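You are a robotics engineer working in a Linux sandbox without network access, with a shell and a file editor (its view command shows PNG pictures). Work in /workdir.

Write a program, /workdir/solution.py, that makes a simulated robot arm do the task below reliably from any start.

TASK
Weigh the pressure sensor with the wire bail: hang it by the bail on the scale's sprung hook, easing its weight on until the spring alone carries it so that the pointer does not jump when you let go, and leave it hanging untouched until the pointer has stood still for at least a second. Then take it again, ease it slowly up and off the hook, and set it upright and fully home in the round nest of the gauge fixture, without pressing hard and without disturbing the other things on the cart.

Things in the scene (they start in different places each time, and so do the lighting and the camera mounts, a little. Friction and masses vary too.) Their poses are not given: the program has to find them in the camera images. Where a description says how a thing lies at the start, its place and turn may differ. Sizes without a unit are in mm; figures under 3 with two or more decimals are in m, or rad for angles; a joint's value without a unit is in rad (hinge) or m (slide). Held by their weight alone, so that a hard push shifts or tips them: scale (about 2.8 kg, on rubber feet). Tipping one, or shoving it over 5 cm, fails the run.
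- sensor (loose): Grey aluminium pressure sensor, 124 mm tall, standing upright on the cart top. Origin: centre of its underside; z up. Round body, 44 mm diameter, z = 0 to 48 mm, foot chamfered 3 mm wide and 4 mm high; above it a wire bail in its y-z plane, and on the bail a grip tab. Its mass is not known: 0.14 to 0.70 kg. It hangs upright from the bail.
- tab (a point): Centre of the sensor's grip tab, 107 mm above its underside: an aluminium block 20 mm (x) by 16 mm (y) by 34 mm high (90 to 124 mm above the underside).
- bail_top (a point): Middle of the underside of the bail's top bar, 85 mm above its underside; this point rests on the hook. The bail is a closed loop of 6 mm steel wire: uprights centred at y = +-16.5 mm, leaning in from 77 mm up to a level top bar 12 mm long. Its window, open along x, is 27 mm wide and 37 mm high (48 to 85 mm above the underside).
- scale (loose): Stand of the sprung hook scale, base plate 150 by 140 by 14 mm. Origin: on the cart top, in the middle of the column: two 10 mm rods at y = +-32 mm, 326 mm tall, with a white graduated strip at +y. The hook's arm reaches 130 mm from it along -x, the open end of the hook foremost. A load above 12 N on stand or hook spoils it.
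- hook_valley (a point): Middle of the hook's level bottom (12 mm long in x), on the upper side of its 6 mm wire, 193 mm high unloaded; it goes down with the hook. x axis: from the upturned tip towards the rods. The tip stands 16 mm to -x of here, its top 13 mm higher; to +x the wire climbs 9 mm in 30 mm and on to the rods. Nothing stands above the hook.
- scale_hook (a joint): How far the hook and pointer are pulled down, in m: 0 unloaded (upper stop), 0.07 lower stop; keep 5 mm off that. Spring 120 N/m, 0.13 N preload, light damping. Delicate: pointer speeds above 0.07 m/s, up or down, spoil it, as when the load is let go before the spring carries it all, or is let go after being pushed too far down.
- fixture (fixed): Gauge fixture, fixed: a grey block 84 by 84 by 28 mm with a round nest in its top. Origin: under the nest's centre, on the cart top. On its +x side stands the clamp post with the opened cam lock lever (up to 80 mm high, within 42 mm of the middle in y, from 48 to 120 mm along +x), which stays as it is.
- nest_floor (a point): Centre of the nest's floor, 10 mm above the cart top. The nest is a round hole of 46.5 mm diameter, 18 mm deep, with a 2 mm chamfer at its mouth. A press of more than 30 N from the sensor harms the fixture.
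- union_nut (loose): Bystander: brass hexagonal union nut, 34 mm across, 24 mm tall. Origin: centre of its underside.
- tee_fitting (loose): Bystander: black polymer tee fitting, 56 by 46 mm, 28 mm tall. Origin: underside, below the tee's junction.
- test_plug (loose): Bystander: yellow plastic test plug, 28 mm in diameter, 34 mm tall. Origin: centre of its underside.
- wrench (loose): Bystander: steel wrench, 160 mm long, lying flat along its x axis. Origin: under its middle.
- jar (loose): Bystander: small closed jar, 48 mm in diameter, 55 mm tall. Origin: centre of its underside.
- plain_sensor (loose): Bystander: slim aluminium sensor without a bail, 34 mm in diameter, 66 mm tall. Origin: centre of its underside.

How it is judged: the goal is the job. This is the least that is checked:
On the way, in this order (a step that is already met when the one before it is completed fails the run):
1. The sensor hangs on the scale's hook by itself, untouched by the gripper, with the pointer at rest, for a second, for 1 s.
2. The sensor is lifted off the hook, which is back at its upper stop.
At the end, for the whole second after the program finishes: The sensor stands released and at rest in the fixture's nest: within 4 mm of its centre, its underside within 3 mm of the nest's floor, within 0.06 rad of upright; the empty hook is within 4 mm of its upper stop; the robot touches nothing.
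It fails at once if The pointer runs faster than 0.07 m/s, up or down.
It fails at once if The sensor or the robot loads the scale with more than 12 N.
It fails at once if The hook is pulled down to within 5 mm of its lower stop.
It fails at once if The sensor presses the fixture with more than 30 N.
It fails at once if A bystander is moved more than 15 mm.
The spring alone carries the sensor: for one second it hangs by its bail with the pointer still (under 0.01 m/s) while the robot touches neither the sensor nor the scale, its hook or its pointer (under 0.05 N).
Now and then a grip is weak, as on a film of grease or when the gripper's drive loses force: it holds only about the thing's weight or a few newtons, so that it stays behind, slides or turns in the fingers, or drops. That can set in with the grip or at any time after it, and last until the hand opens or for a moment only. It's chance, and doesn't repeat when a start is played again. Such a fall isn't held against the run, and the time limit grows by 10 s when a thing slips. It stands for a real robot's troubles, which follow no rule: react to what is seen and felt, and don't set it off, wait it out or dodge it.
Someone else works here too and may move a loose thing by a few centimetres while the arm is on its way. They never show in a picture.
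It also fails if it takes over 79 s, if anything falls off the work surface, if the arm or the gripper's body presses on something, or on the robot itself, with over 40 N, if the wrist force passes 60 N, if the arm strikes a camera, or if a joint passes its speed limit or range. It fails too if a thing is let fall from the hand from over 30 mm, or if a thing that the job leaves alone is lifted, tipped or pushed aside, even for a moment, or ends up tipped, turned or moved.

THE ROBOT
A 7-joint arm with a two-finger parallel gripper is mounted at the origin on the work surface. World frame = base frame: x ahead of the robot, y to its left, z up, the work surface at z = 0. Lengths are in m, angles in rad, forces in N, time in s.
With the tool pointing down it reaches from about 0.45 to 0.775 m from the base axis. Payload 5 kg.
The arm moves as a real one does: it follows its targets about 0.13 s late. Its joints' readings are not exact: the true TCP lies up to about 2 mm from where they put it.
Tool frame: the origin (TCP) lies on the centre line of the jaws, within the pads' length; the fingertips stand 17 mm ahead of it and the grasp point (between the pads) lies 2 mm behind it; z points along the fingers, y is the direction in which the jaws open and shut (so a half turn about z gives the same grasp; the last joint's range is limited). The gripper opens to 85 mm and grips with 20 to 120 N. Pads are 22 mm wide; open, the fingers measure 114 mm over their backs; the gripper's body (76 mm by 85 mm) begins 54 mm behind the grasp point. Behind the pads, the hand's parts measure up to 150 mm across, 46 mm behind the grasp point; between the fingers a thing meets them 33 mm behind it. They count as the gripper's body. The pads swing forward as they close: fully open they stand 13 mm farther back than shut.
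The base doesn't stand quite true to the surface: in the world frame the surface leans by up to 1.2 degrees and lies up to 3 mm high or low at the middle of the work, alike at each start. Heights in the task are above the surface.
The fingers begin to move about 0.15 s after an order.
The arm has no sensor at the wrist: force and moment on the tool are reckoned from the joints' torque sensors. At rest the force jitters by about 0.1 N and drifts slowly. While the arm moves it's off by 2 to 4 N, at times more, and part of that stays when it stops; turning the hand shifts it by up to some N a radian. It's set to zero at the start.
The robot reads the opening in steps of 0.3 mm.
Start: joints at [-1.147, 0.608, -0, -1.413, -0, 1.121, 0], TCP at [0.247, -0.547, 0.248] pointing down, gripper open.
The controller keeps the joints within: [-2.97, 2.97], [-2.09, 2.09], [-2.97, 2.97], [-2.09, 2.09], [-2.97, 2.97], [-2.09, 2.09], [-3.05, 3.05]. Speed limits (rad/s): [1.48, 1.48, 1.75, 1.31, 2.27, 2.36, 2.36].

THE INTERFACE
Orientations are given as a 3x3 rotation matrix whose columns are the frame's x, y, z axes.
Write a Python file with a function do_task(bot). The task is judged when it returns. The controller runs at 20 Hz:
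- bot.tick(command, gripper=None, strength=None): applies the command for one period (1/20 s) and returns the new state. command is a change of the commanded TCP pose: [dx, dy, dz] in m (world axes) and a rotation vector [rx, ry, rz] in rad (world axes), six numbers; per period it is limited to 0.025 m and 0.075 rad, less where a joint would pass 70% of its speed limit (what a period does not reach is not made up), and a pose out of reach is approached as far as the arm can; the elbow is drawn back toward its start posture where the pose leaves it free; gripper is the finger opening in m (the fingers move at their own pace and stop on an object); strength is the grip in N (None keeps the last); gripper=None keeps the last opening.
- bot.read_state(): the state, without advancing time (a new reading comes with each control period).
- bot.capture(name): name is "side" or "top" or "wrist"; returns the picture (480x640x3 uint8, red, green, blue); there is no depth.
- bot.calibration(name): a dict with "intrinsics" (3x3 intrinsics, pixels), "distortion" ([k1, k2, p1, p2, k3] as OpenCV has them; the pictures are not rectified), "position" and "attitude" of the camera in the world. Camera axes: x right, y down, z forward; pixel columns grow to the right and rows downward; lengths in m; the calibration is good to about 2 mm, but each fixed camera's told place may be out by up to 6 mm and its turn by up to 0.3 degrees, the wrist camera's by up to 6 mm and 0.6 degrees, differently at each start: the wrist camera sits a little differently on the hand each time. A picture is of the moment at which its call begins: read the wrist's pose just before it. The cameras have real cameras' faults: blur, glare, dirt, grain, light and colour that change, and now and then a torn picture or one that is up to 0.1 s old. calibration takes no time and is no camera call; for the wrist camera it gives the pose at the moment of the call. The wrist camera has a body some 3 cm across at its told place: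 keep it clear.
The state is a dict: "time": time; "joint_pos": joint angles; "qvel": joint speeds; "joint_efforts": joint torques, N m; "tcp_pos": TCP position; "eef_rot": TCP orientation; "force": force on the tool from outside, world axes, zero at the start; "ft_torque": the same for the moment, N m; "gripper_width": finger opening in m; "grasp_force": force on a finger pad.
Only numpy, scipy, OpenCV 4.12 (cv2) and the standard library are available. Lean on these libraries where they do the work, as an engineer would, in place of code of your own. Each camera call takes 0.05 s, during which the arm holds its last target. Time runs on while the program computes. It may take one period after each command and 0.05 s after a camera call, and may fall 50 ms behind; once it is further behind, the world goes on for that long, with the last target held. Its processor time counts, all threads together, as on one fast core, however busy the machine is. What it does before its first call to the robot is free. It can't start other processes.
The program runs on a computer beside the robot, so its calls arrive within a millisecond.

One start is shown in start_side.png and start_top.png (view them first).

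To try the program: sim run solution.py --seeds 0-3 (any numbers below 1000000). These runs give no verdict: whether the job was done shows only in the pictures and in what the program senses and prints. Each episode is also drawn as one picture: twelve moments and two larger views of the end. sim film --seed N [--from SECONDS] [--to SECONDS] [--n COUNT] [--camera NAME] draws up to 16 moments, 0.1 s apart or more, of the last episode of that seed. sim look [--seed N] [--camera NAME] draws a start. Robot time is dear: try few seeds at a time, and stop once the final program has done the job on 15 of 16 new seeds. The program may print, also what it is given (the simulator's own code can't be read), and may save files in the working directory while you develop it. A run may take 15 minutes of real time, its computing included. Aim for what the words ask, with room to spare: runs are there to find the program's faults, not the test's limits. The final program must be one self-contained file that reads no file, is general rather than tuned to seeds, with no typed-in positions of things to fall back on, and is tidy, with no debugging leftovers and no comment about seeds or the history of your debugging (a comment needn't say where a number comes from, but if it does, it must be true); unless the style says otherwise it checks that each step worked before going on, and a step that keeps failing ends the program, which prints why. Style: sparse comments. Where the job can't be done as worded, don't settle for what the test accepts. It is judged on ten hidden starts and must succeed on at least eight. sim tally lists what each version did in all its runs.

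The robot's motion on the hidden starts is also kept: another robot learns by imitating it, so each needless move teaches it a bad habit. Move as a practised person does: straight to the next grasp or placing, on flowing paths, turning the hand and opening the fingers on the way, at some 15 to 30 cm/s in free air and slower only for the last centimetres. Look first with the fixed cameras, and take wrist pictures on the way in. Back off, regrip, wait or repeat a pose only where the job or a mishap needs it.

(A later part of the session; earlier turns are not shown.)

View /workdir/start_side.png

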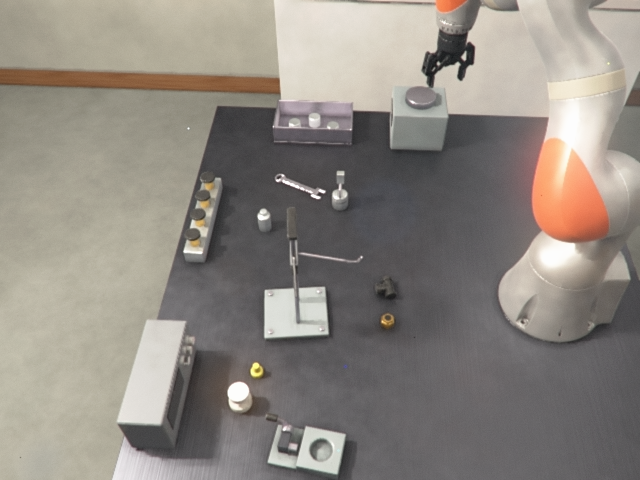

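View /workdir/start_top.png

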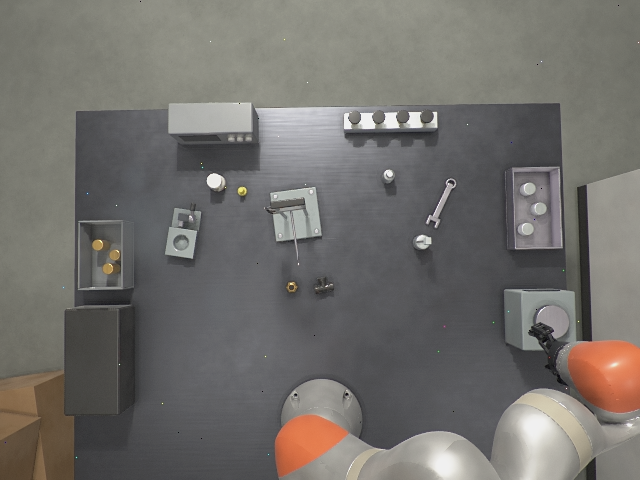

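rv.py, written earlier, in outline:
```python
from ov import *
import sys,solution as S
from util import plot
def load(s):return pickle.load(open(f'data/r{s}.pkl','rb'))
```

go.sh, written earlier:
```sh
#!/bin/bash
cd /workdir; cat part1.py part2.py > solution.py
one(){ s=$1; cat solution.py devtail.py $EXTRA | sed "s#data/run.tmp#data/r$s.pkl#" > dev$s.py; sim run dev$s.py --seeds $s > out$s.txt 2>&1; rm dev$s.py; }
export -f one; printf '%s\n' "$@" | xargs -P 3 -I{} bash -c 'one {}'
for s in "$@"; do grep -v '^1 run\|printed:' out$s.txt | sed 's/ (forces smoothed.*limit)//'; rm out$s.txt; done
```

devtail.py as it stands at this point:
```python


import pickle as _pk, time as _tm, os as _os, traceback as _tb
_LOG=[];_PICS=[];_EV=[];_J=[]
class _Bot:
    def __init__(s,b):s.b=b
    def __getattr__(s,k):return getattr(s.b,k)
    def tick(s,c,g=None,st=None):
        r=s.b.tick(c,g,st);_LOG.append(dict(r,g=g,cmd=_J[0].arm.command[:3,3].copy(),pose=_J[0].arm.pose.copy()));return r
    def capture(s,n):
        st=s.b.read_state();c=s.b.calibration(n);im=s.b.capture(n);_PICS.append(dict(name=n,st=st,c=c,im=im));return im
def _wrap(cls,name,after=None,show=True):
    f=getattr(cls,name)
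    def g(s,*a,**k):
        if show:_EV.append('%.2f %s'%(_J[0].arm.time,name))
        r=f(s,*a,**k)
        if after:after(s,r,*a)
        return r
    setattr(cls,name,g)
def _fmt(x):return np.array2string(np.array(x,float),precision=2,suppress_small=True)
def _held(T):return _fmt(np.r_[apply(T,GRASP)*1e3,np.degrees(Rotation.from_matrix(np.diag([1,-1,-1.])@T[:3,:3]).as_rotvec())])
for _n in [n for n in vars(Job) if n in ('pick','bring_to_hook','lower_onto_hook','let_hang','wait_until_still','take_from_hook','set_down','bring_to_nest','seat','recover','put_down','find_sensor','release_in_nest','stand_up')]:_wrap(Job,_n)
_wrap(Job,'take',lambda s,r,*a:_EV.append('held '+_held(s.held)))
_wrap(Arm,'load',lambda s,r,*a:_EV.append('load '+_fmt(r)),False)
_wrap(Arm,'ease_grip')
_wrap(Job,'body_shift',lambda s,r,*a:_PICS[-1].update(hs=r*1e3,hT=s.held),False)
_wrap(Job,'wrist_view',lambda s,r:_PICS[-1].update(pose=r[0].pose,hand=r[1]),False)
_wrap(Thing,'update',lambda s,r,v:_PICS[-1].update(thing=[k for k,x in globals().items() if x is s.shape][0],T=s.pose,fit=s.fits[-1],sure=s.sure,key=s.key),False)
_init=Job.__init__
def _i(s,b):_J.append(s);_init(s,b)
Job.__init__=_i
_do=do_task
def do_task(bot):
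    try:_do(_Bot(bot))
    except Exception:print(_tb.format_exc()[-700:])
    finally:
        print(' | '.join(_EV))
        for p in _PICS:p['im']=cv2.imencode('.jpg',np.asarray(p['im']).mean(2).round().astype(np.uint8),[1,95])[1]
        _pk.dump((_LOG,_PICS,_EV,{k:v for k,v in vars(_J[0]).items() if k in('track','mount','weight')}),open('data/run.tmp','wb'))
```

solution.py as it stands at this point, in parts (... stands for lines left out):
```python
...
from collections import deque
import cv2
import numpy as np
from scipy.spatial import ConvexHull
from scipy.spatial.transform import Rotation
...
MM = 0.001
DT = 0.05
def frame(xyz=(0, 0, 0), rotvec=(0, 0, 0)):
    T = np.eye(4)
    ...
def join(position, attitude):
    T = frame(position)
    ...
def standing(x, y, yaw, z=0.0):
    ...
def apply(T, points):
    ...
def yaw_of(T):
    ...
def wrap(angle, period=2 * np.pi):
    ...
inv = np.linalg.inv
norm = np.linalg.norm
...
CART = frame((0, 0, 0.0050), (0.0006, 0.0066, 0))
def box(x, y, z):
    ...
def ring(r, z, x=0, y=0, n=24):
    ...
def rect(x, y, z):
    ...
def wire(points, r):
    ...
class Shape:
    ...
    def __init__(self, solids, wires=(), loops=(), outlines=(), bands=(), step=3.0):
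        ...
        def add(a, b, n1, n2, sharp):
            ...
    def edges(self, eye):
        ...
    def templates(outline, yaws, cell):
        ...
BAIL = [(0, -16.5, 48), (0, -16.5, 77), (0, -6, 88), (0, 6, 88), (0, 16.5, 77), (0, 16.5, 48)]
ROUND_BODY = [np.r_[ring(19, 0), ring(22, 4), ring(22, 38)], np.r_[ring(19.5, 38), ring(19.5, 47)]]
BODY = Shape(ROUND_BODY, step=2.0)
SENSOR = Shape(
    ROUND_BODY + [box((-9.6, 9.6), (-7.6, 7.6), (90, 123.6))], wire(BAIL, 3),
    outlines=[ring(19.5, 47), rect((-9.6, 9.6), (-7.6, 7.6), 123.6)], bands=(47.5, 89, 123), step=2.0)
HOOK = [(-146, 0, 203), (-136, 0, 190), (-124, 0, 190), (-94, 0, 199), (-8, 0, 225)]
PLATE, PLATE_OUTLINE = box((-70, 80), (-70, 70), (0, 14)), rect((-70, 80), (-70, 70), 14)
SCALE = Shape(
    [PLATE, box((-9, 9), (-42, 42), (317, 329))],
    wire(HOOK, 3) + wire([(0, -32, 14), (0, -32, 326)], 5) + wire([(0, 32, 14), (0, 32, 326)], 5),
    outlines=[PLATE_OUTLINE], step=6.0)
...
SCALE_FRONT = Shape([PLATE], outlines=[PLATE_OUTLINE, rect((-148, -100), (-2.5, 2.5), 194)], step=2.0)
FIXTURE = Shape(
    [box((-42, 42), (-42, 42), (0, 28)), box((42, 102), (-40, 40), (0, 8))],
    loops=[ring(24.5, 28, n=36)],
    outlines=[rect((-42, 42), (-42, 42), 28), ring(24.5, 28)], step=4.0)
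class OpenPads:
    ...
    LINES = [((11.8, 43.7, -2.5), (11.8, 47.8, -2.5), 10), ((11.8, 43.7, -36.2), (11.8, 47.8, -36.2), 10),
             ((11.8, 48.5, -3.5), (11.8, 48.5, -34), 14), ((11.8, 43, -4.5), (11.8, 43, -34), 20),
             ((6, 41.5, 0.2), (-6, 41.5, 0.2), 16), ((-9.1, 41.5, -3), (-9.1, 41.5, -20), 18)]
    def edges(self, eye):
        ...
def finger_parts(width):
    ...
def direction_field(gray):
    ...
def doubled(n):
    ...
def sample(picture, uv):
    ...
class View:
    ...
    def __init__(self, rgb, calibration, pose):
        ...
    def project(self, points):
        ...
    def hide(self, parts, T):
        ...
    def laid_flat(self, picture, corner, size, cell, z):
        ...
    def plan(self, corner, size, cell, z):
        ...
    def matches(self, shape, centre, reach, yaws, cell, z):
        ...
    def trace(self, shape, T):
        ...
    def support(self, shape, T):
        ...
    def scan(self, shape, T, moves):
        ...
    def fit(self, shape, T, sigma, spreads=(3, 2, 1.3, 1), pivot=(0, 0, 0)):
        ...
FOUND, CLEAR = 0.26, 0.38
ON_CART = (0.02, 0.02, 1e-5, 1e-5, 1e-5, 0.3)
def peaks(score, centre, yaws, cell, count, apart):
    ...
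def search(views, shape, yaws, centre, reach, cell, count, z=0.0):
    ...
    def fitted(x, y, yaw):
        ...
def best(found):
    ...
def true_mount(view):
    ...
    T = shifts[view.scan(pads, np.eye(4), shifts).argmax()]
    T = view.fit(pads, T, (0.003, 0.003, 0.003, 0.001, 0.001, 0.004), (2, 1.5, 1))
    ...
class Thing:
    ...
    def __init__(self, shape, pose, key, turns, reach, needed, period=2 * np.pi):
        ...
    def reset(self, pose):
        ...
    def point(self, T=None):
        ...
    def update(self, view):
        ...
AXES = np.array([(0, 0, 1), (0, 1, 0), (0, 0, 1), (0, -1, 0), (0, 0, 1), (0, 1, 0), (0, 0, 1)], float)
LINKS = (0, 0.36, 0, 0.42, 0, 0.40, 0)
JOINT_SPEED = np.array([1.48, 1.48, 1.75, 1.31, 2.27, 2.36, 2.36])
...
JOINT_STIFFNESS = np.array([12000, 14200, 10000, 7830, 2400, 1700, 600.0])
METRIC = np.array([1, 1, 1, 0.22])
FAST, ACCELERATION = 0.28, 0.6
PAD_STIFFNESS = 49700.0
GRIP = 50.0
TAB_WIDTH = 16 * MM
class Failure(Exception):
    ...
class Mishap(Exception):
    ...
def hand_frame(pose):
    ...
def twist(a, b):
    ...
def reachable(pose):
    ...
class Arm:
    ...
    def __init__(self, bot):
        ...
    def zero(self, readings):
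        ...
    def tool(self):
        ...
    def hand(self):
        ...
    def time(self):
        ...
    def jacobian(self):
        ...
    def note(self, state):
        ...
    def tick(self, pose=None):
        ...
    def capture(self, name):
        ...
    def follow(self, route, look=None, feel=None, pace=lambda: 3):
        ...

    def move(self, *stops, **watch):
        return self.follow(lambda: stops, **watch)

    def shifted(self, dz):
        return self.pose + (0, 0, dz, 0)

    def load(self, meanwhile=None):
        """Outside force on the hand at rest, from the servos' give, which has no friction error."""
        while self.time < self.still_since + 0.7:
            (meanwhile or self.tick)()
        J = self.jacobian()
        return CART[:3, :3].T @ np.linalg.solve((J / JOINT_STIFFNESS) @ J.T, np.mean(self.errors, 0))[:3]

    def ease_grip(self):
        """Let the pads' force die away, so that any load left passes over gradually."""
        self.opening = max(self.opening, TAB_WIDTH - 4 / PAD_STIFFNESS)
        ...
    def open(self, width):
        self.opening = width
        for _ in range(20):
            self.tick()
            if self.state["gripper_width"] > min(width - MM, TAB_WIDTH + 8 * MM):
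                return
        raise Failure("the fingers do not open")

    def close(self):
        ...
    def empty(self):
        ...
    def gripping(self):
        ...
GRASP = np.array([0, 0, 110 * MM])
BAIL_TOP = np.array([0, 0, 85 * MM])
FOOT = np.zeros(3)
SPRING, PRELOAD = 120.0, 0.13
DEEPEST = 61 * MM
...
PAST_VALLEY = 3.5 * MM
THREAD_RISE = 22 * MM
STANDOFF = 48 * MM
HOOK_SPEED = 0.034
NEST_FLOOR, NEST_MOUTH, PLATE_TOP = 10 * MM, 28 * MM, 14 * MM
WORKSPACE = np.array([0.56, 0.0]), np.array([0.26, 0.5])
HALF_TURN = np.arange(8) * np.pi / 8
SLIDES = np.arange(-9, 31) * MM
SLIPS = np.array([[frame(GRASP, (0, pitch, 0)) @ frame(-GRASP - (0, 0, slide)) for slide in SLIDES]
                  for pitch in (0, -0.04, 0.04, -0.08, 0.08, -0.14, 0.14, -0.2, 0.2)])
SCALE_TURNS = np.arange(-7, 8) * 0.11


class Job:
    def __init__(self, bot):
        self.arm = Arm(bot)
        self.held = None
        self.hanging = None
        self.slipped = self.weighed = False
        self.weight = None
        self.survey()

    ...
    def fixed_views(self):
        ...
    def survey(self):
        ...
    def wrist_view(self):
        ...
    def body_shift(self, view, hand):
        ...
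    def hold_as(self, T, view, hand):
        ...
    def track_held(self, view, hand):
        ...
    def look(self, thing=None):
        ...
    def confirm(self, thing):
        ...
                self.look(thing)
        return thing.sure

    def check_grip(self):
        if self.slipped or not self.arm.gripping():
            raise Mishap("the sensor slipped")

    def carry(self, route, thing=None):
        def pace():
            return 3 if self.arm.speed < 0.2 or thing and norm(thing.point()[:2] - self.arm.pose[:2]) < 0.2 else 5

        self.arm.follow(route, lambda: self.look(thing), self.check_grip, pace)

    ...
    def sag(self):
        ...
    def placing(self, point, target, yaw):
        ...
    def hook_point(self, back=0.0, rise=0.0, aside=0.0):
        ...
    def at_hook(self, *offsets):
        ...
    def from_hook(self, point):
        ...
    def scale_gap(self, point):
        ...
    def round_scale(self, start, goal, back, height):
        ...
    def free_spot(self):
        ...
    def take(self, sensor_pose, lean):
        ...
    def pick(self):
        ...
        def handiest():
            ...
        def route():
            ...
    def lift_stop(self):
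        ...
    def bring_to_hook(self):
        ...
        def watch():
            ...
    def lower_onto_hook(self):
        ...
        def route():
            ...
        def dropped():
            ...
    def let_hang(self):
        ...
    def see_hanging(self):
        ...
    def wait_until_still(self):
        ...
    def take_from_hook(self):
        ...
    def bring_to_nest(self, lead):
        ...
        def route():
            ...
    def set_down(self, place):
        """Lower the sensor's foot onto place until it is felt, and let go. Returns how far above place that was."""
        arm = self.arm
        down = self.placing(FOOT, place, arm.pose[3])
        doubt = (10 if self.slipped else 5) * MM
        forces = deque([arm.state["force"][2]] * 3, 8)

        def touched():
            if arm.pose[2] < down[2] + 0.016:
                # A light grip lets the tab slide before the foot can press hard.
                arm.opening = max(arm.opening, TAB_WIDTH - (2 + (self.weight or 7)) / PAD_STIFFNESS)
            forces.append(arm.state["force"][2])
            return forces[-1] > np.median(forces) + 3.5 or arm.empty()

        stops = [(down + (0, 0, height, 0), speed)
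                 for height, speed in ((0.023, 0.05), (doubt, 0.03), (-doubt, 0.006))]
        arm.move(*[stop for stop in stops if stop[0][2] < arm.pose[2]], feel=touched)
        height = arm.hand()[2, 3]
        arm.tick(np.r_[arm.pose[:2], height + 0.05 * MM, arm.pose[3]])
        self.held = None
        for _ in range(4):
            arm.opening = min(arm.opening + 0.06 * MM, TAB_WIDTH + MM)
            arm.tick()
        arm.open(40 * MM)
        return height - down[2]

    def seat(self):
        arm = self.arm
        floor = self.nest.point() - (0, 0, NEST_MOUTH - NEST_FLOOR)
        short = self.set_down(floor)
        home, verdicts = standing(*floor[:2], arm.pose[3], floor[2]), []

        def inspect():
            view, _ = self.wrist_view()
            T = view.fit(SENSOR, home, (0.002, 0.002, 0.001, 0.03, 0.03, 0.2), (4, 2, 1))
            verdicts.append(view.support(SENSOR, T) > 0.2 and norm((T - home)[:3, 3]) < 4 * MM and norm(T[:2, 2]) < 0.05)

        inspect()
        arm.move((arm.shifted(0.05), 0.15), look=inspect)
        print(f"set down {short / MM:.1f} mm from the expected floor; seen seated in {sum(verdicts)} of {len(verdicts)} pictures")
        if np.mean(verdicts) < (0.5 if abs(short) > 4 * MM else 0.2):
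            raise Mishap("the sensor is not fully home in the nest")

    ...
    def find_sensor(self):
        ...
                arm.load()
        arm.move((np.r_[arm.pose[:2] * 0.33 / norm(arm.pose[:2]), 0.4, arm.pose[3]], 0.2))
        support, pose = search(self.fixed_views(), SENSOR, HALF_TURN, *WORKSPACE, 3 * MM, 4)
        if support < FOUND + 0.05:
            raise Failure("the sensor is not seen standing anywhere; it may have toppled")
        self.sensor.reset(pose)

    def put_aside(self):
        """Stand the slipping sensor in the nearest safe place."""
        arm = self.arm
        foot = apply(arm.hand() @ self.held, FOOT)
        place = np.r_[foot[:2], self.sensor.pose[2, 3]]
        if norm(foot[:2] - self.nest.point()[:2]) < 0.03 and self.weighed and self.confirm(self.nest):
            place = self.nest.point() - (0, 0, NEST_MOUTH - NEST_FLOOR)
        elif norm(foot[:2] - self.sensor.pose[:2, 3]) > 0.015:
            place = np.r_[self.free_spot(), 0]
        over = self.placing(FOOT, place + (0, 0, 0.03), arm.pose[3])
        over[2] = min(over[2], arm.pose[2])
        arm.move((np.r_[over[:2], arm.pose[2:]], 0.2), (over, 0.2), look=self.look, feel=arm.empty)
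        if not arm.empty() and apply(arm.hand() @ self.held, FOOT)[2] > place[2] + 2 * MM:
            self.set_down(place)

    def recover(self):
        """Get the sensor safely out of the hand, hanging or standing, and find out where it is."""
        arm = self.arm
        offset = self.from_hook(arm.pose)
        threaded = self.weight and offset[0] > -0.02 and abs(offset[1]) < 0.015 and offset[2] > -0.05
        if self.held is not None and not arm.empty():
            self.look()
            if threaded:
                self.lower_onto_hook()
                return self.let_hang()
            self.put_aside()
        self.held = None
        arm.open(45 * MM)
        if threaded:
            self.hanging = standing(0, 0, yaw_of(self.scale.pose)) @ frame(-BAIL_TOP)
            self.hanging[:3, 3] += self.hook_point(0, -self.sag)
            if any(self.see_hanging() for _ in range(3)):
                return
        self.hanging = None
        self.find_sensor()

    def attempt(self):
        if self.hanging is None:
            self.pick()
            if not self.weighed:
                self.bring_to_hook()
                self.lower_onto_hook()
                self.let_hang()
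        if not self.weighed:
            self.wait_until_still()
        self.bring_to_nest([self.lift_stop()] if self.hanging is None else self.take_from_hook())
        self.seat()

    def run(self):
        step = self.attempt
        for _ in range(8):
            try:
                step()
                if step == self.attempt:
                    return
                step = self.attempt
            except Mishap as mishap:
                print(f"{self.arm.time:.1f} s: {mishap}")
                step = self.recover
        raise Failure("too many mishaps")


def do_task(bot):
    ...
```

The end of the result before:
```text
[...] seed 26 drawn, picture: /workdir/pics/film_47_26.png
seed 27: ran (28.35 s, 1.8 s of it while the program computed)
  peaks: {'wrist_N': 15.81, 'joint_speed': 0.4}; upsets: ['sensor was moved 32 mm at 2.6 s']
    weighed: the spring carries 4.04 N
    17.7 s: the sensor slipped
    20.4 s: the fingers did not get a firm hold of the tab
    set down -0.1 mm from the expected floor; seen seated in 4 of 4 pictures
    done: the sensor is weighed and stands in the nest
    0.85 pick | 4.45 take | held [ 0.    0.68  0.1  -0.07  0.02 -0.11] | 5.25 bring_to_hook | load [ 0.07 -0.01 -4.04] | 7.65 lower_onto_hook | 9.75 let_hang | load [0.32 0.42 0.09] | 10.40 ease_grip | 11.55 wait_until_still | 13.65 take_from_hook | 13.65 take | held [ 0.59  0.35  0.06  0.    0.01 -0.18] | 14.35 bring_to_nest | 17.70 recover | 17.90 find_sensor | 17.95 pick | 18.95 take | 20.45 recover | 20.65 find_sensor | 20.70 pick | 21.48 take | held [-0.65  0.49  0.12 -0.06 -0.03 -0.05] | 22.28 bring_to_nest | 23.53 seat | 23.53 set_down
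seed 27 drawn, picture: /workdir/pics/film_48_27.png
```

```bash
cd /workdir; python3 rv.py 20 8 15 8.23 9.9 10.25 | cut -c1-80; cp z.png z1.png; python3 rv.py 24 11 18 11.35 16.63 16.9| cut -c1-110;cp z.png z2.png; python3 rv.py 27 17 22 17.9 18.8 20.65 | cut -c1-110; cp z.png z3.png; python3 rv.py 26 8 13 8.2 8.45 11| cut -c1-100; python3 -c "
import cv2,numpy as np
cv2.imwrite('z.png',cv2.resize(np.vstack([cv2.imread(f) for f in('z1.png','z2.png','z3.png','z.png')]),None,fx=.75,fy=.75))"
```

View /workdir/z.png

View /workdir/pics/film_46_25.png

```text
8.22 [483.3 125.4 110.1] held -0.01 [ 0.2 -0.1  0.1  0.1  0.   0. ]
8.43 [483.1 125.4 111.7] held -0.00 [ 0.2 -0.1  0.1  0.1  0.   0. ] SCALE_FRONT 
8.62 [483.1 125.4 127.6] held -0.08 [ 0.2 -0.1  0.1  0.1  0.   0. ] SCALE_FRONT 
8.82 [483.1 125.3 161. ] held 0.05 [ 0.2 -0.1  0.1  0.1  0.   0. ] SCALE_FRONT [
9.03 [474.1 114.1 198.7] held 0.07 [ 0.2 -0.1  0.1  0.1  0.   0. ] SCALE_FRONT [
9.28 [447.9  82.8 219. ] held -0.04 [ 0.2 -0.1  0.1  0.1  0.   0. ] SCALE_FRONT 
9.54 [420.1  50.9 232. ] held 0.04 [ 0.2 -0.1  0.1  0.1  0.   0. ] SCALE_FRONT [
9.74 [403.3  25.2 237.8] held -0.02 [ 0.2 -0.1  0.1  0.1  0.   0. ] SCALE_FRONT 
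9.94 [396.   -1.4 239.5] held -0.81 [ 0.2 -0.1  0.1  0.1  0.   0. ] SCALE_FRONT 
10.14 [392.1 -26.5 239.9] held -0.06 [ 0.2 -0.1  6.4  0.1  0.6  0.1] SCALE_FRONT
10.30 [390.9 -34.7 240.1] held -0.04 [ 0.2 -0.1  6.4  0.1  0.6  0.1]
10.50 [392.4 -34.4 245. ] held -0.06 [ 0.2 -0.1  6.4  0.1  0.6  0.1]
10.70 [403.1 -22.1 245.5] held -0.10 [ 0.2 -0.1  6.4  0.1  0.6  0.1]
10.90 [424.9   3.1 245.6] held 0.07 [ 0.2 -0.1  6.4  0.1  0.6  0.1]
11.10 [450.7  33.2 245.6] held -0.12 [ 0.2 -0.1  6.4  0.1  0.6  0.1]
11.30 [476.7  63.6 245.6] held -0.11 [ 0.2 -0.1  6.4  0.1  0.6  0.1]
11.50 [501.4  92.3 239.2] held 0.02 [ 0.2 -0.1  6.4  0.1  0.6  0.1]
11.70 [510.1 102.8 205.4] held -0.11 [ 0.2 -0.1  6.4  0.1  0.6  0.1]
11.90 [511.5 104.6 169.2] held -0.16 [ 0.2 -0.1  6.4  0.1  0.6  0.1]
14.90 [512.  105.2 117.1]
11.35 [469.3 208.7 110.1]
13.53 [469.3 208.7 330. ]
13.73 [469.4 208.8 328.2] SENSOR [469.5 210.6 107. ] -0.052 s0.45 0
13.93 [469.5 209.  312.4] SENSOR [469.7 210.4 107. ] -0.048 s0.42 1
14.18 [469.5 209.2 288.2] SENSOR [469.6 210.4 107. ] -0.033 s0.44 1
14.38 [469.5 209.4 264.8] SENSOR [469.4 210.  107. ] -0.065 s0.46 1
14.58 [469.5 209.6 240.9] SENSOR [469.3 209.8 107. ] -0.071 s0.47 1
14.78 [469.5 209.7 216.9] SENSOR [469.4 209.6 107. ] -0.053 s0.48 1
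14.98 [469.5 209.7 193. ] SENSOR [469.4 209.7 107. ] -0.048 s0.49 1
15.18 [469.5 209.7 169. ] SENSOR [469.6 209.6 107. ] -0.075 s0.47 1
15.38 [469.4 209.7 146.9] SENSOR [469.5 209.4 107. ] -0.084 s0.48 1
15.58 [469.5 209.7 133.4] SENSOR [469.5 209.5 107. ] -0.060 s0.48 1
15.78 [469.5 209.6 121.6] SENSOR [469.5 209.5 107. ] -0.055 s0.43 1
16.63 [469.6 209.6 110.1] held 0.19 [-0.6  0.1  0.1  0.3  0.  -0.1]
16.83 [469.4 209.5 111.7] held 0.20 [-0.6  0.1  0.1  0.3  0.  -0.1] SCALE_FRONT [489.6  77.5 193. ] -0.073 s0.
16.93 [469.5 209.5 118. ] held 0.57 [-0.6  0.1  0.1  0.3  0.  -0.1]
17.93 [469.3 209.5 123.8]
17.00 [458.1 195.9 225.5] held -0.02 [ 0.6  0.3  0.1  0.   0.  -0.2] FIXTURE [415.2 295.   28. ] -0.231 s0.58 
17.20 [436.5 246.5 218.8] held -0.12 [ 0.6  0.3  0.1  0.   0.  -0.2] FIXTURE [415.2 295.7  28. ] -0.202 s0.61 
17.40 [420.7 282.3 202.7] held -0.03 [ 0.6  0.3  0.1  0.   0.  -0.2] FIXTURE [415.2 295.6  28. ] -0.213 s0.67 
17.60 [416.1 291.8 177.6] held -0.12 [ 0.6  0.3  0.1  0.   0.  -0.2] FIXTURE [415.1 295.2  28. ] -0.215 s0.64 
17.90 [414.9 294.7 160.6]
18.25 [414.9 294.7 158.6] SENSOR [412.3 293.3 107. ] 0.348 s0.39 0
18.45 [413.7 293.8 146. ] SENSOR [412.1 293.2 107. ] 0.343 s0.39 1
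18.65 [413.  293.3 133.2] SENSOR [411.9 293.2 107. ] 0.320 s0.38 1
18.85 [412.5 293.2 121.4] SENSOR [411.6 293.1 107. ] 0.331 s0.38 1
20.65 [412.1 293.5 110.3]
21.02 [412.1 293.2 110.5] SENSOR [416. 295. 117.] 0.202 s0.38 0
21.31 [414.2 294.3 114.9] SENSOR [416. 295. 117.] 0.182 s0.37 1
8.14 [415.2 137.5 227.6] held -0.30 [-0.1  0.1  0.1 -0.1 -0.   0. ] SCALE_FRONT [501.8 -15.7 193. ] 
8.44 [418.2 107.8 231.1]
10.03 [418.3 106.7 330. ]
```

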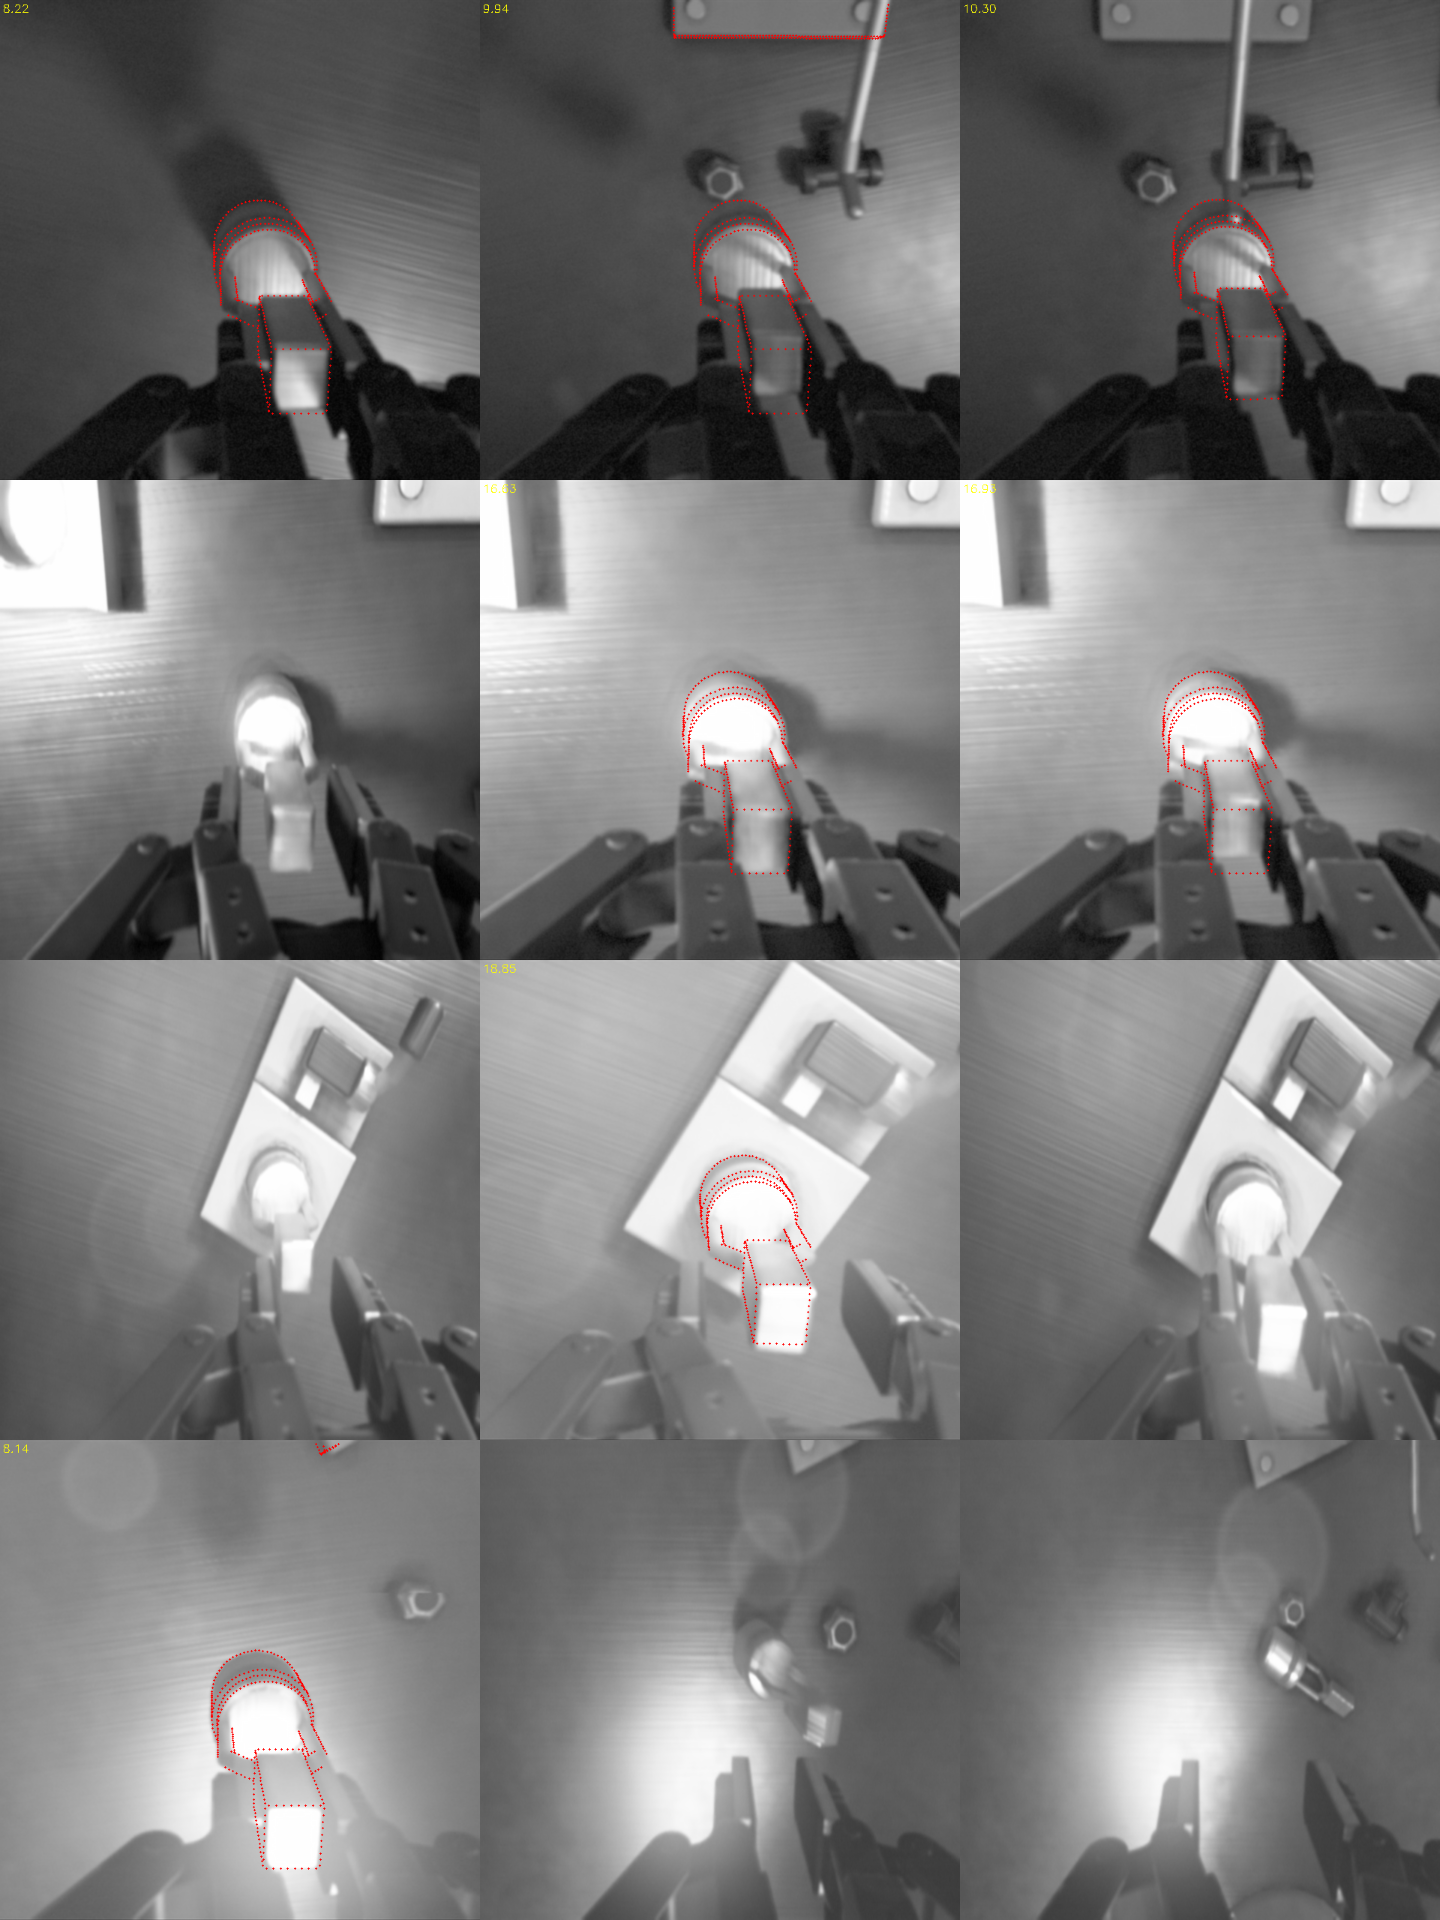

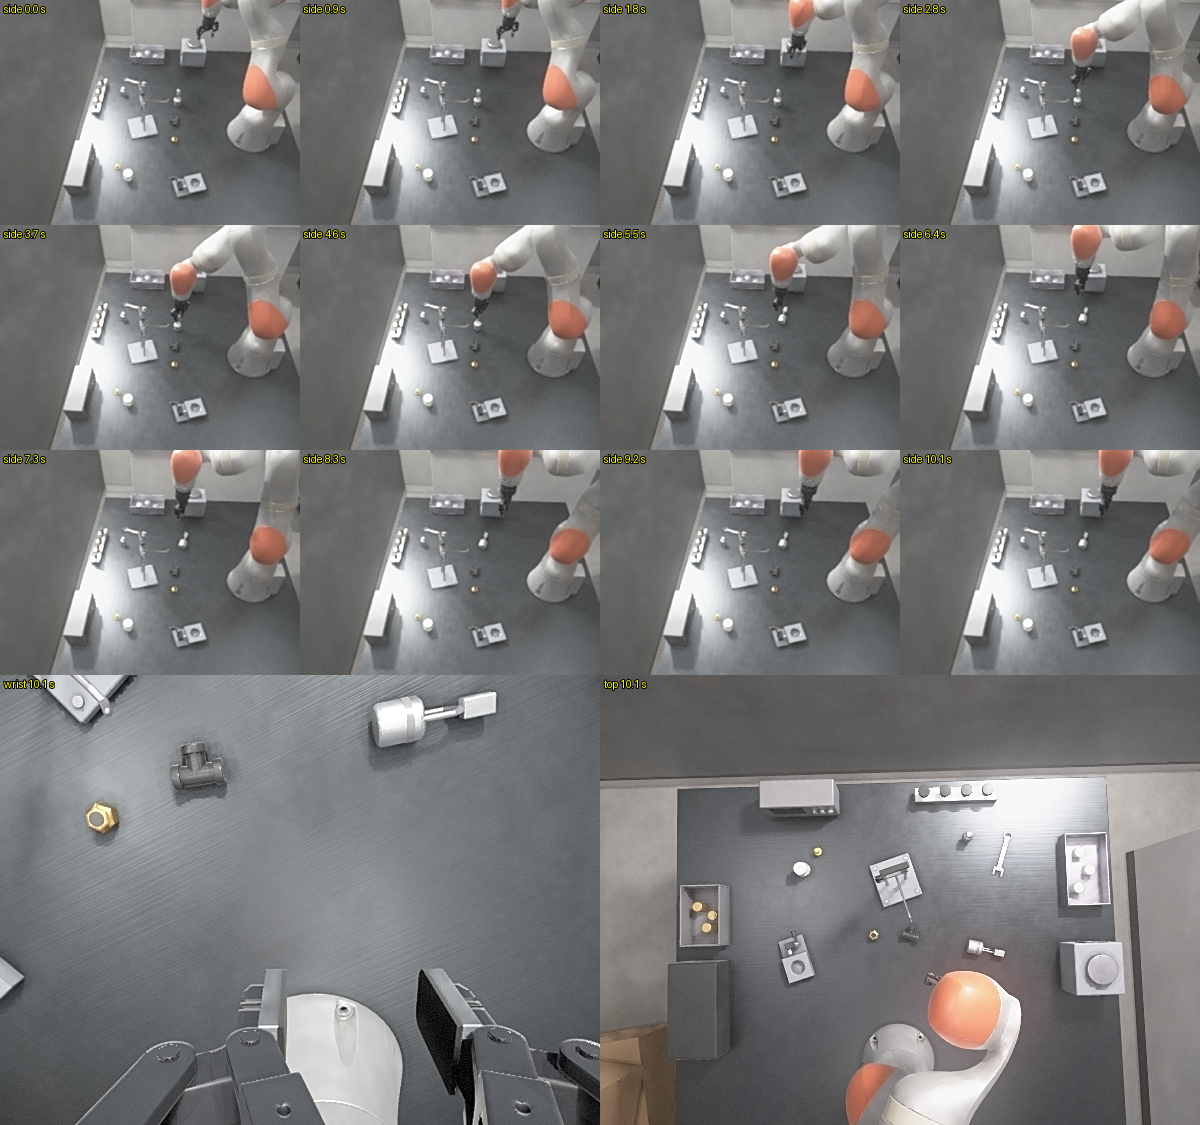

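```bash
cd /workdir; python3 - <<'E'
s=open('part1.py').read()
s=s.replace("HOOK = [",'''# The toppled sensor: origin under the tab, x from the foot towards the tab.
TOPPLED = Shape(
    [v[:, ::-1] * (1, 1, -1) + (-112, 0, 22) for v in ROUND_BODY] + [box((-22, 12), (-9, 9), (13, 31))],
    outlines=[rect((-111, -66), (-22, 22), 22), rect((-22, 12), (-10, 10), 29)], step=2.0)

HOOK = [''',1)
open('part1.py','w').write(s)
s=open('part2.py').read()
s=s.replace("            return 3 if self.arm.speed < 0.2 or thing and norm(thing.point()[:2] - self.arm.pose[:2]) < 0.2 else 5","            near = norm(thing.point()[:2] - self.arm.pose[:2]) < 0.2\n            return 2 if self.arm.speed < 0.04 else 3 if self.arm.speed < 0.2 or near else 5").replace("def carry(self, route, thing=None)","def carry(self, route, thing)")
a=s.index("    def seat(self)");b=s.index("    def put_aside")
s=s[:a]+'''    def nest_floor(self):
        return self.nest.point() - (0, 0, NEST_MOUTH - NEST_FLOOR)

    def in_nest(self):
        return norm(self.sensor.pose[:3, 3] - self.nest_floor()) < 4 * MM

    def leave_nest(self):
        """Lift the hand clear, checking on the way that the sensor stands home."""
        home, verdicts = standing(*self.nest_floor()[:2], yaw_of(self.sensor.pose), NEST_FLOOR), []

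        def inspect():
            view, _ = self.wrist_view()
            T = view.fit(SENSOR, home, (0.002, 0.002, 0.001, 0.03, 0.03, 0.2), (4, 2, 1))
            verdicts.append(view.support(SENSOR, T) > 0.2 and norm((T - home)[:3, 3]) < 4 * MM and norm(T[:2, 2]) < 0.05)

        inspect()
        self.arm.move((self.arm.shifted(max(0, 0.17 - self.arm.pose[2])), 0.15), look=inspect)
        if np.mean(verdicts) < 0.3:
            raise Mishap("the sensor is not seen fully home in the nest")

    # ---- mishaps

    def floor_under(self, pose):
        x, y, _ = apply(inv(self.nest.pose), pose[:3, 3])
        if max(abs(x), abs(y)) < 0.045:
            return NEST_FLOOR if np.hypot(x, y) < 6 * MM else NEST_MOUTH
        x, y, _ = apply(inv(self.scale.pose), pose[:3, 3])
        return PLATE_TOP if max(abs(x), abs(y)) < 0.075 else 0.0

    def spot_below(self):
        """Look for the sensor standing under the hand."""
        view, here = self.wrist_view()[0], self.arm.pose[:2]
        landings = [(here, 0.14, 0.0), (self.scale.pose[:2, 3], 0.08, PLATE_TOP),
                    (self.nest.pose[:2, 3], 0.04, NEST_MOUTH), (self.nest.pose[:2, 3], 0.002, NEST_FLOOR)]
        found = [search([view], SENSOR, HALF_TURN, centre, reach, 2 * MM, 2, z)
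                 for centre, reach, z in landings if norm(centre - here) < reach + 0.1]
        found = [(support, T) for support, T in found if support > FOUND + 0.05
                 and abs(self.floor_under(T) - T[2, 3]) < MM and len(view.trace(SENSOR, T)[0]) > 150]
        if found:
            self.sensor.reset(best(found)[1])
        return bool(found)

    def find_sensor(self):
        """Find the sensor wherever it has landed, from farther off if need be, and stand it up if it lies."""
        arm = self.arm
        arm.settle()
        if self.spot_below():
            return
        arm.move((np.r_[arm.pose[:2], 0.3, arm.pose[3]], 0.2))
        arm.settle()
        if self.spot_below():
            return
        support, pose = search(self.wrist_view()[:1], TOPPLED, FULL_TURN, arm.pose[:2], 0.18, 3 * MM, 3)
        if support < CLEAR:
            arm.move((np.r_[arm.pose[:2] * 0.33 / norm(arm.pose[:2]), 0.4, arm.pose[3]], 0.2))
            views = self.fixed_views()
            support, pose = search(views, SENSOR, HALF_TURN, *WORKSPACE, 3 * MM, 4)
            if support > FOUND + 0.05:
                return self.sensor.reset(pose)
            support, pose = search(views, TOPPLED, FULL_TURN, *WORKSPACE, 4 * MM, 4)
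            if support < CLEAR:
                raise Failure("the sensor is nowhere to be seen")
        self.stand_up(Thing(TOPPLED, pose, (0, 0, 22), (-0.2, 0, 0.2), 0.04, 120))
        self.find_sensor()

    def stand_up(self, lying):
        """Swing the toppled sensor up over the rim of its foot, the tab turning in a light grip."""
        arm = self.arm
        yaw = arm.pose[3] + wrap(yaw_of(lying.pose) - np.arctan2(arm.pose[1], arm.pose[0]), np.pi) \\
            + np.arctan2(arm.pose[1], arm.pose[0]) - arm.pose[3]

        def on_arc(angle, lift=0.0):
            tab = apply(lying.pose, (0.112 * np.cos(angle) - 0.110, 0, 0.112 * np.sin(angle) + 0.006 + lift))
            return np.r_[tab, yaw + wrap(yaw_of(lying.pose) - yaw, np.pi)]

        angles = np.linspace(0.19, 1.72, 14)
        if any(self.scale_gap(p[:3]) < 0.08 or norm(reachable(p) - p) > 2 * MM for p in map(on_arc, angles)):
            raise Failure("the sensor has toppled where the hand cannot reach it")
        arm.follow(lambda: [(on_arc(angles[0], 0.15), 0.2), (on_arc(angles[0], 0.06), 0.1)], lambda: self.look(lying))
        if not self.confirm(lying):
            raise Failure("the toppled sensor does not lie still in view")
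        arm.move((on_arc(angles[0], 0.06), 0.06), (on_arc(angles[0]), 0.06))
        arm.close()
        arm.opening = (16 if arm.state["gripper_width"] < 18 * MM else 20) * MM - 2.5 / PAD_STIFFNESS
        arm.settle()
        arm.move(*[(on_arc(angle), 0.07) for angle in angles])
        arm.open(45 * MM)

'''.replace('''arm.pose[3] + wrap(yaw_of(lying.pose) - np.arctan2(arm.pose[1], arm.pose[0]), np.pi) \\
            + np.arctan2(arm.pose[1], arm.pose[0]) - arm.pose[3]''','''wrap(yaw_of(lying.pose), np.pi)''')+s[b:]
s=s.replace("        self.find_sensor()\n\n    def stand_up","        raise Mishap(\"the sensor had toppled\")\n\n    def stand_up")
s=s.replace('''        height = arm.hand()[2, 3]
        arm.tick(np.r_[arm.pose[:2], height + 0.05 * MM, arm.pose[3]])
        self.held = None
''','''        arm.tick(np.r_[arm.pose[:2], arm.hand()[2, 3] + 0.05 * MM, arm.pose[3]])
        short = arm.pose[2] - down[2]
        self.held = None
''').replace('''        arm.open(40 * MM)
        return height - down[2]
''','''        arm.open(40 * MM)
        if abs(short) > doubt + MM:
            raise Mishap(f"the sensor came to rest {short / MM:.0f} mm above its place")
        self.sensor.reset(standing(*place[:2], arm.pose[3], place[2]))
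''').replace(" and let go. Returns how far above place that was."," and let go.")
s=s.replace("place = self.nest.point() - (0, 0, NEST_MOUTH - NEST_FLOOR)\n        elif","place = self.nest_floor()\n        elif")
s=s.replace('''        """Stand the slipping sensor in the nearest safe place."""''','''        """Stand the slipping sensor in the nearest safe place. Returns whether it got there."""''')
s=s.replace('''        if not arm.empty() and apply(arm.hand() @ self.held, FOOT)[2] > place[2] + 2 * MM:
            self.set_down(place)
''','''        if arm.empty() or apply(arm.hand() @ self.held, FOOT)[2] < place[2] + 2 * MM:
            return False
        self.set_down(place)
        return True
''').replace("            self.put_aside()\n","            if self.put_aside():\n                return\n")
a=s.index("    def attempt(self)");b=s.index("    def run(self)")
s=s[:a]+'''    def attempt(self):
        """Go on with the job from wherever the sensor hangs or stands."""
        if not self.weighed:
            if self.hanging is None:
                self.pick()
                self.bring_to_hook()
                self.lower_onto_hook()
                self.let_hang()
            self.wait_until_still()
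        if self.hanging is not None:
            self.bring_to_nest(self.take_from_hook())
            self.set_down(self.nest_floor())
        elif self.doubtful or not self.in_nest():
            self.pick()
            self.bring_to_nest([self.lift_stop()])
            self.set_down(self.nest_floor())
        self.doubtful = True
        self.leave_nest()

'''+s[b:]
s=s.replace("self.slipped = self.weighed = False","self.slipped = self.weighed = self.doubtful = False")
s=s.replace('''    def load(self, meanwhile=None):
        """Outside force on the hand at rest, from the servos' give, which has no friction error."""
        while self.time < self.still_since + 0.7:
            (meanwhile or self.tick)()
''','''    def settle(self, meanwhile=None):
        while self.time < self.still_since + 0.7:
            (meanwhile or self.tick)()

    def load(self, meanwhile=None):
        """Outside force on the hand at rest, from the servos' give; this is steadier than the force reading."""
        self.settle(meanwhile)
''')
s=s.replace("SLIDES = np","FULL_TURN = np.arange(32) * np.pi / 16\nSLIDES = np")
s=s.replace("min(width - MM, TAB_WIDTH + 8 * MM)","min(width - MM, TAB_WIDTH + 12 * MM)")
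s=s.replace("        arm.opening = (16 if arm.state[\"gripper_width\"] < 18 * MM else 20) * MM - 2.5 / PAD_STIFFNESS\n        arm.settle()\n","        arm.opening = (16 if arm.state[\"gripper_width\"] < 18 * MM else 20) * MM - 2.5 / PAD_STIFFNESS\n        for _ in range(4):\n            arm.tick()\n")
s=s.replace("for _ in range(8):\n            try:","for _ in range(12):\n            try:")
open('part2.py','w').write(s)
s=open('devtail.py').read()
s=s.replace("_wrap(Arm,'ease_grip')","_wrap(Arm,'ease_grip')\n_wrap(Job,'set_down',lambda s,r,pl:_EV.append('foot %.1f'%((s.arm.pose[2]-.11-pl[2])*1e3)),False)")
open('devtail.py','w').write(s)
E
cat part1.py part2.py > solution.py; python3 - <<'E'
from rv import *
for s in (25,26):
    L,P,E,X=load(s);p=[p for p in P if p['name']=='wrist'][-1];v=view(p);v.hide(S.finger_parts(.045),p['hand'])
    sc,T=S.search([v],S.TOPPLED,S.FULL_TURN,p['hand'][:2,3],.18,.003,3);print(sc,T[:2,3],yaw_of(T))
    sc,T=S.search([view(p) for p in P[-2:]],S.TOPPLED,S.FULL_TURN,*S.WORKSPACE,.004,4);print(sc,T[:2,3],yaw_of(T))
for i in range(4):
  d,_=start(i);vs=[S.View(d[n][1][0],d[n][0],cam(d[n][0])) for n in('top','side')];print('none',S.search(vs,S.TOPPLED,S.FULL_TURN,*S.WORKSPACE,.004,4)[0])
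E
EXTRA=fault.py ./go.sh 25 26 27
```

```text
0.38743920155726835 [ 0.348  -0.3489] -1.8283169648114204
0.4456226645604624 [ 0.3457 -0.3499] -1.8162407198775965
0.24460985347200848 [ 0.3404 -0.044 ] -2.2086226975650156
0.4256510155222514 [ 0.3464 -0.0442] -2.0780667812592863
none 0.3838563569095769
none 0.3132989709563898
none 0.3745547235776528
none 0.32400296042701643
seed 25: ran (26.38 s, 3.18 s of it while the program computed)
  peaks: {'wrist_N': 6.51, 'joint_speed': 0.43}
    5.0 s: the sensor slipped
    12.5 s: the sensor is not where it was seen
    22.0 s: the sensor had toppled
    stopped: the sensor has toppled where the hand cannot reach it
    0.86 pick | 3.46 take | held [ 0.23  0.01  0.11  0.14  0.06 -0.09] | 4.26 bring_to_hook | 5.01 recover | 5.26 find_sensor | 8.85 pick | 12.50 recover | 12.62 find_sensor | 14.68 stand_up | 22.02 recover | 22.07 find_sensor | 24.61 stand_up
seed 25 drawn, picture: /workdir/pics/film_49_25.png
seed 26: ran (14.02 s, 1.77 s of it while the program computed)
  peaks: {'wrist_N': 4.79, 'joint_speed': 0.55}
    8.3 s: the sensor slipped
    stopped: the sensor is nowhere to be seen
    0.87 pick | 5.32 take | held [-0.01  0.06  0.11 -0.1  -0.02  0.04] | 6.12 bring_to_hook | 8.27 recover | 8.52 find_sensor
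seed 26 drawn, picture: /workdir/pics/film_51_26.png
seed 27: ran (22.06 s, 1.41 s of it while the program computed)
  peaks: {'wrist_N': 6.3, 'joint_speed': 0.4}; upsets: ['sensor was moved 32 mm at 2.6 s']
    weighed: the spring carries 4.04 N
    19.0 s: the sensor slipped
    done: the sensor is weighed and stands in the nest
    0.88 pick | 4.47 take | held [-0.04  0.68  0.1  -0.08  0.02 -0.09] | 5.28 bring_to_hook | load [ 0.06 -0.01 -4.04] | 7.67 lower_onto_hook | 9.78 let_hang | load [0.21 0.4  0.08] | 10.43 ease_grip | 11.57 wait_until_still | 14.97 take_from_hook | 14.97 take | held [ 0.44  0.37  0.07 -0.02 -0.02 -0.16] | 15.68 bring_to_nest | 19.02 recover | 19.27 find_sensor
seed 27 drawn, picture: /workdir/pics/film_50_27.png
```

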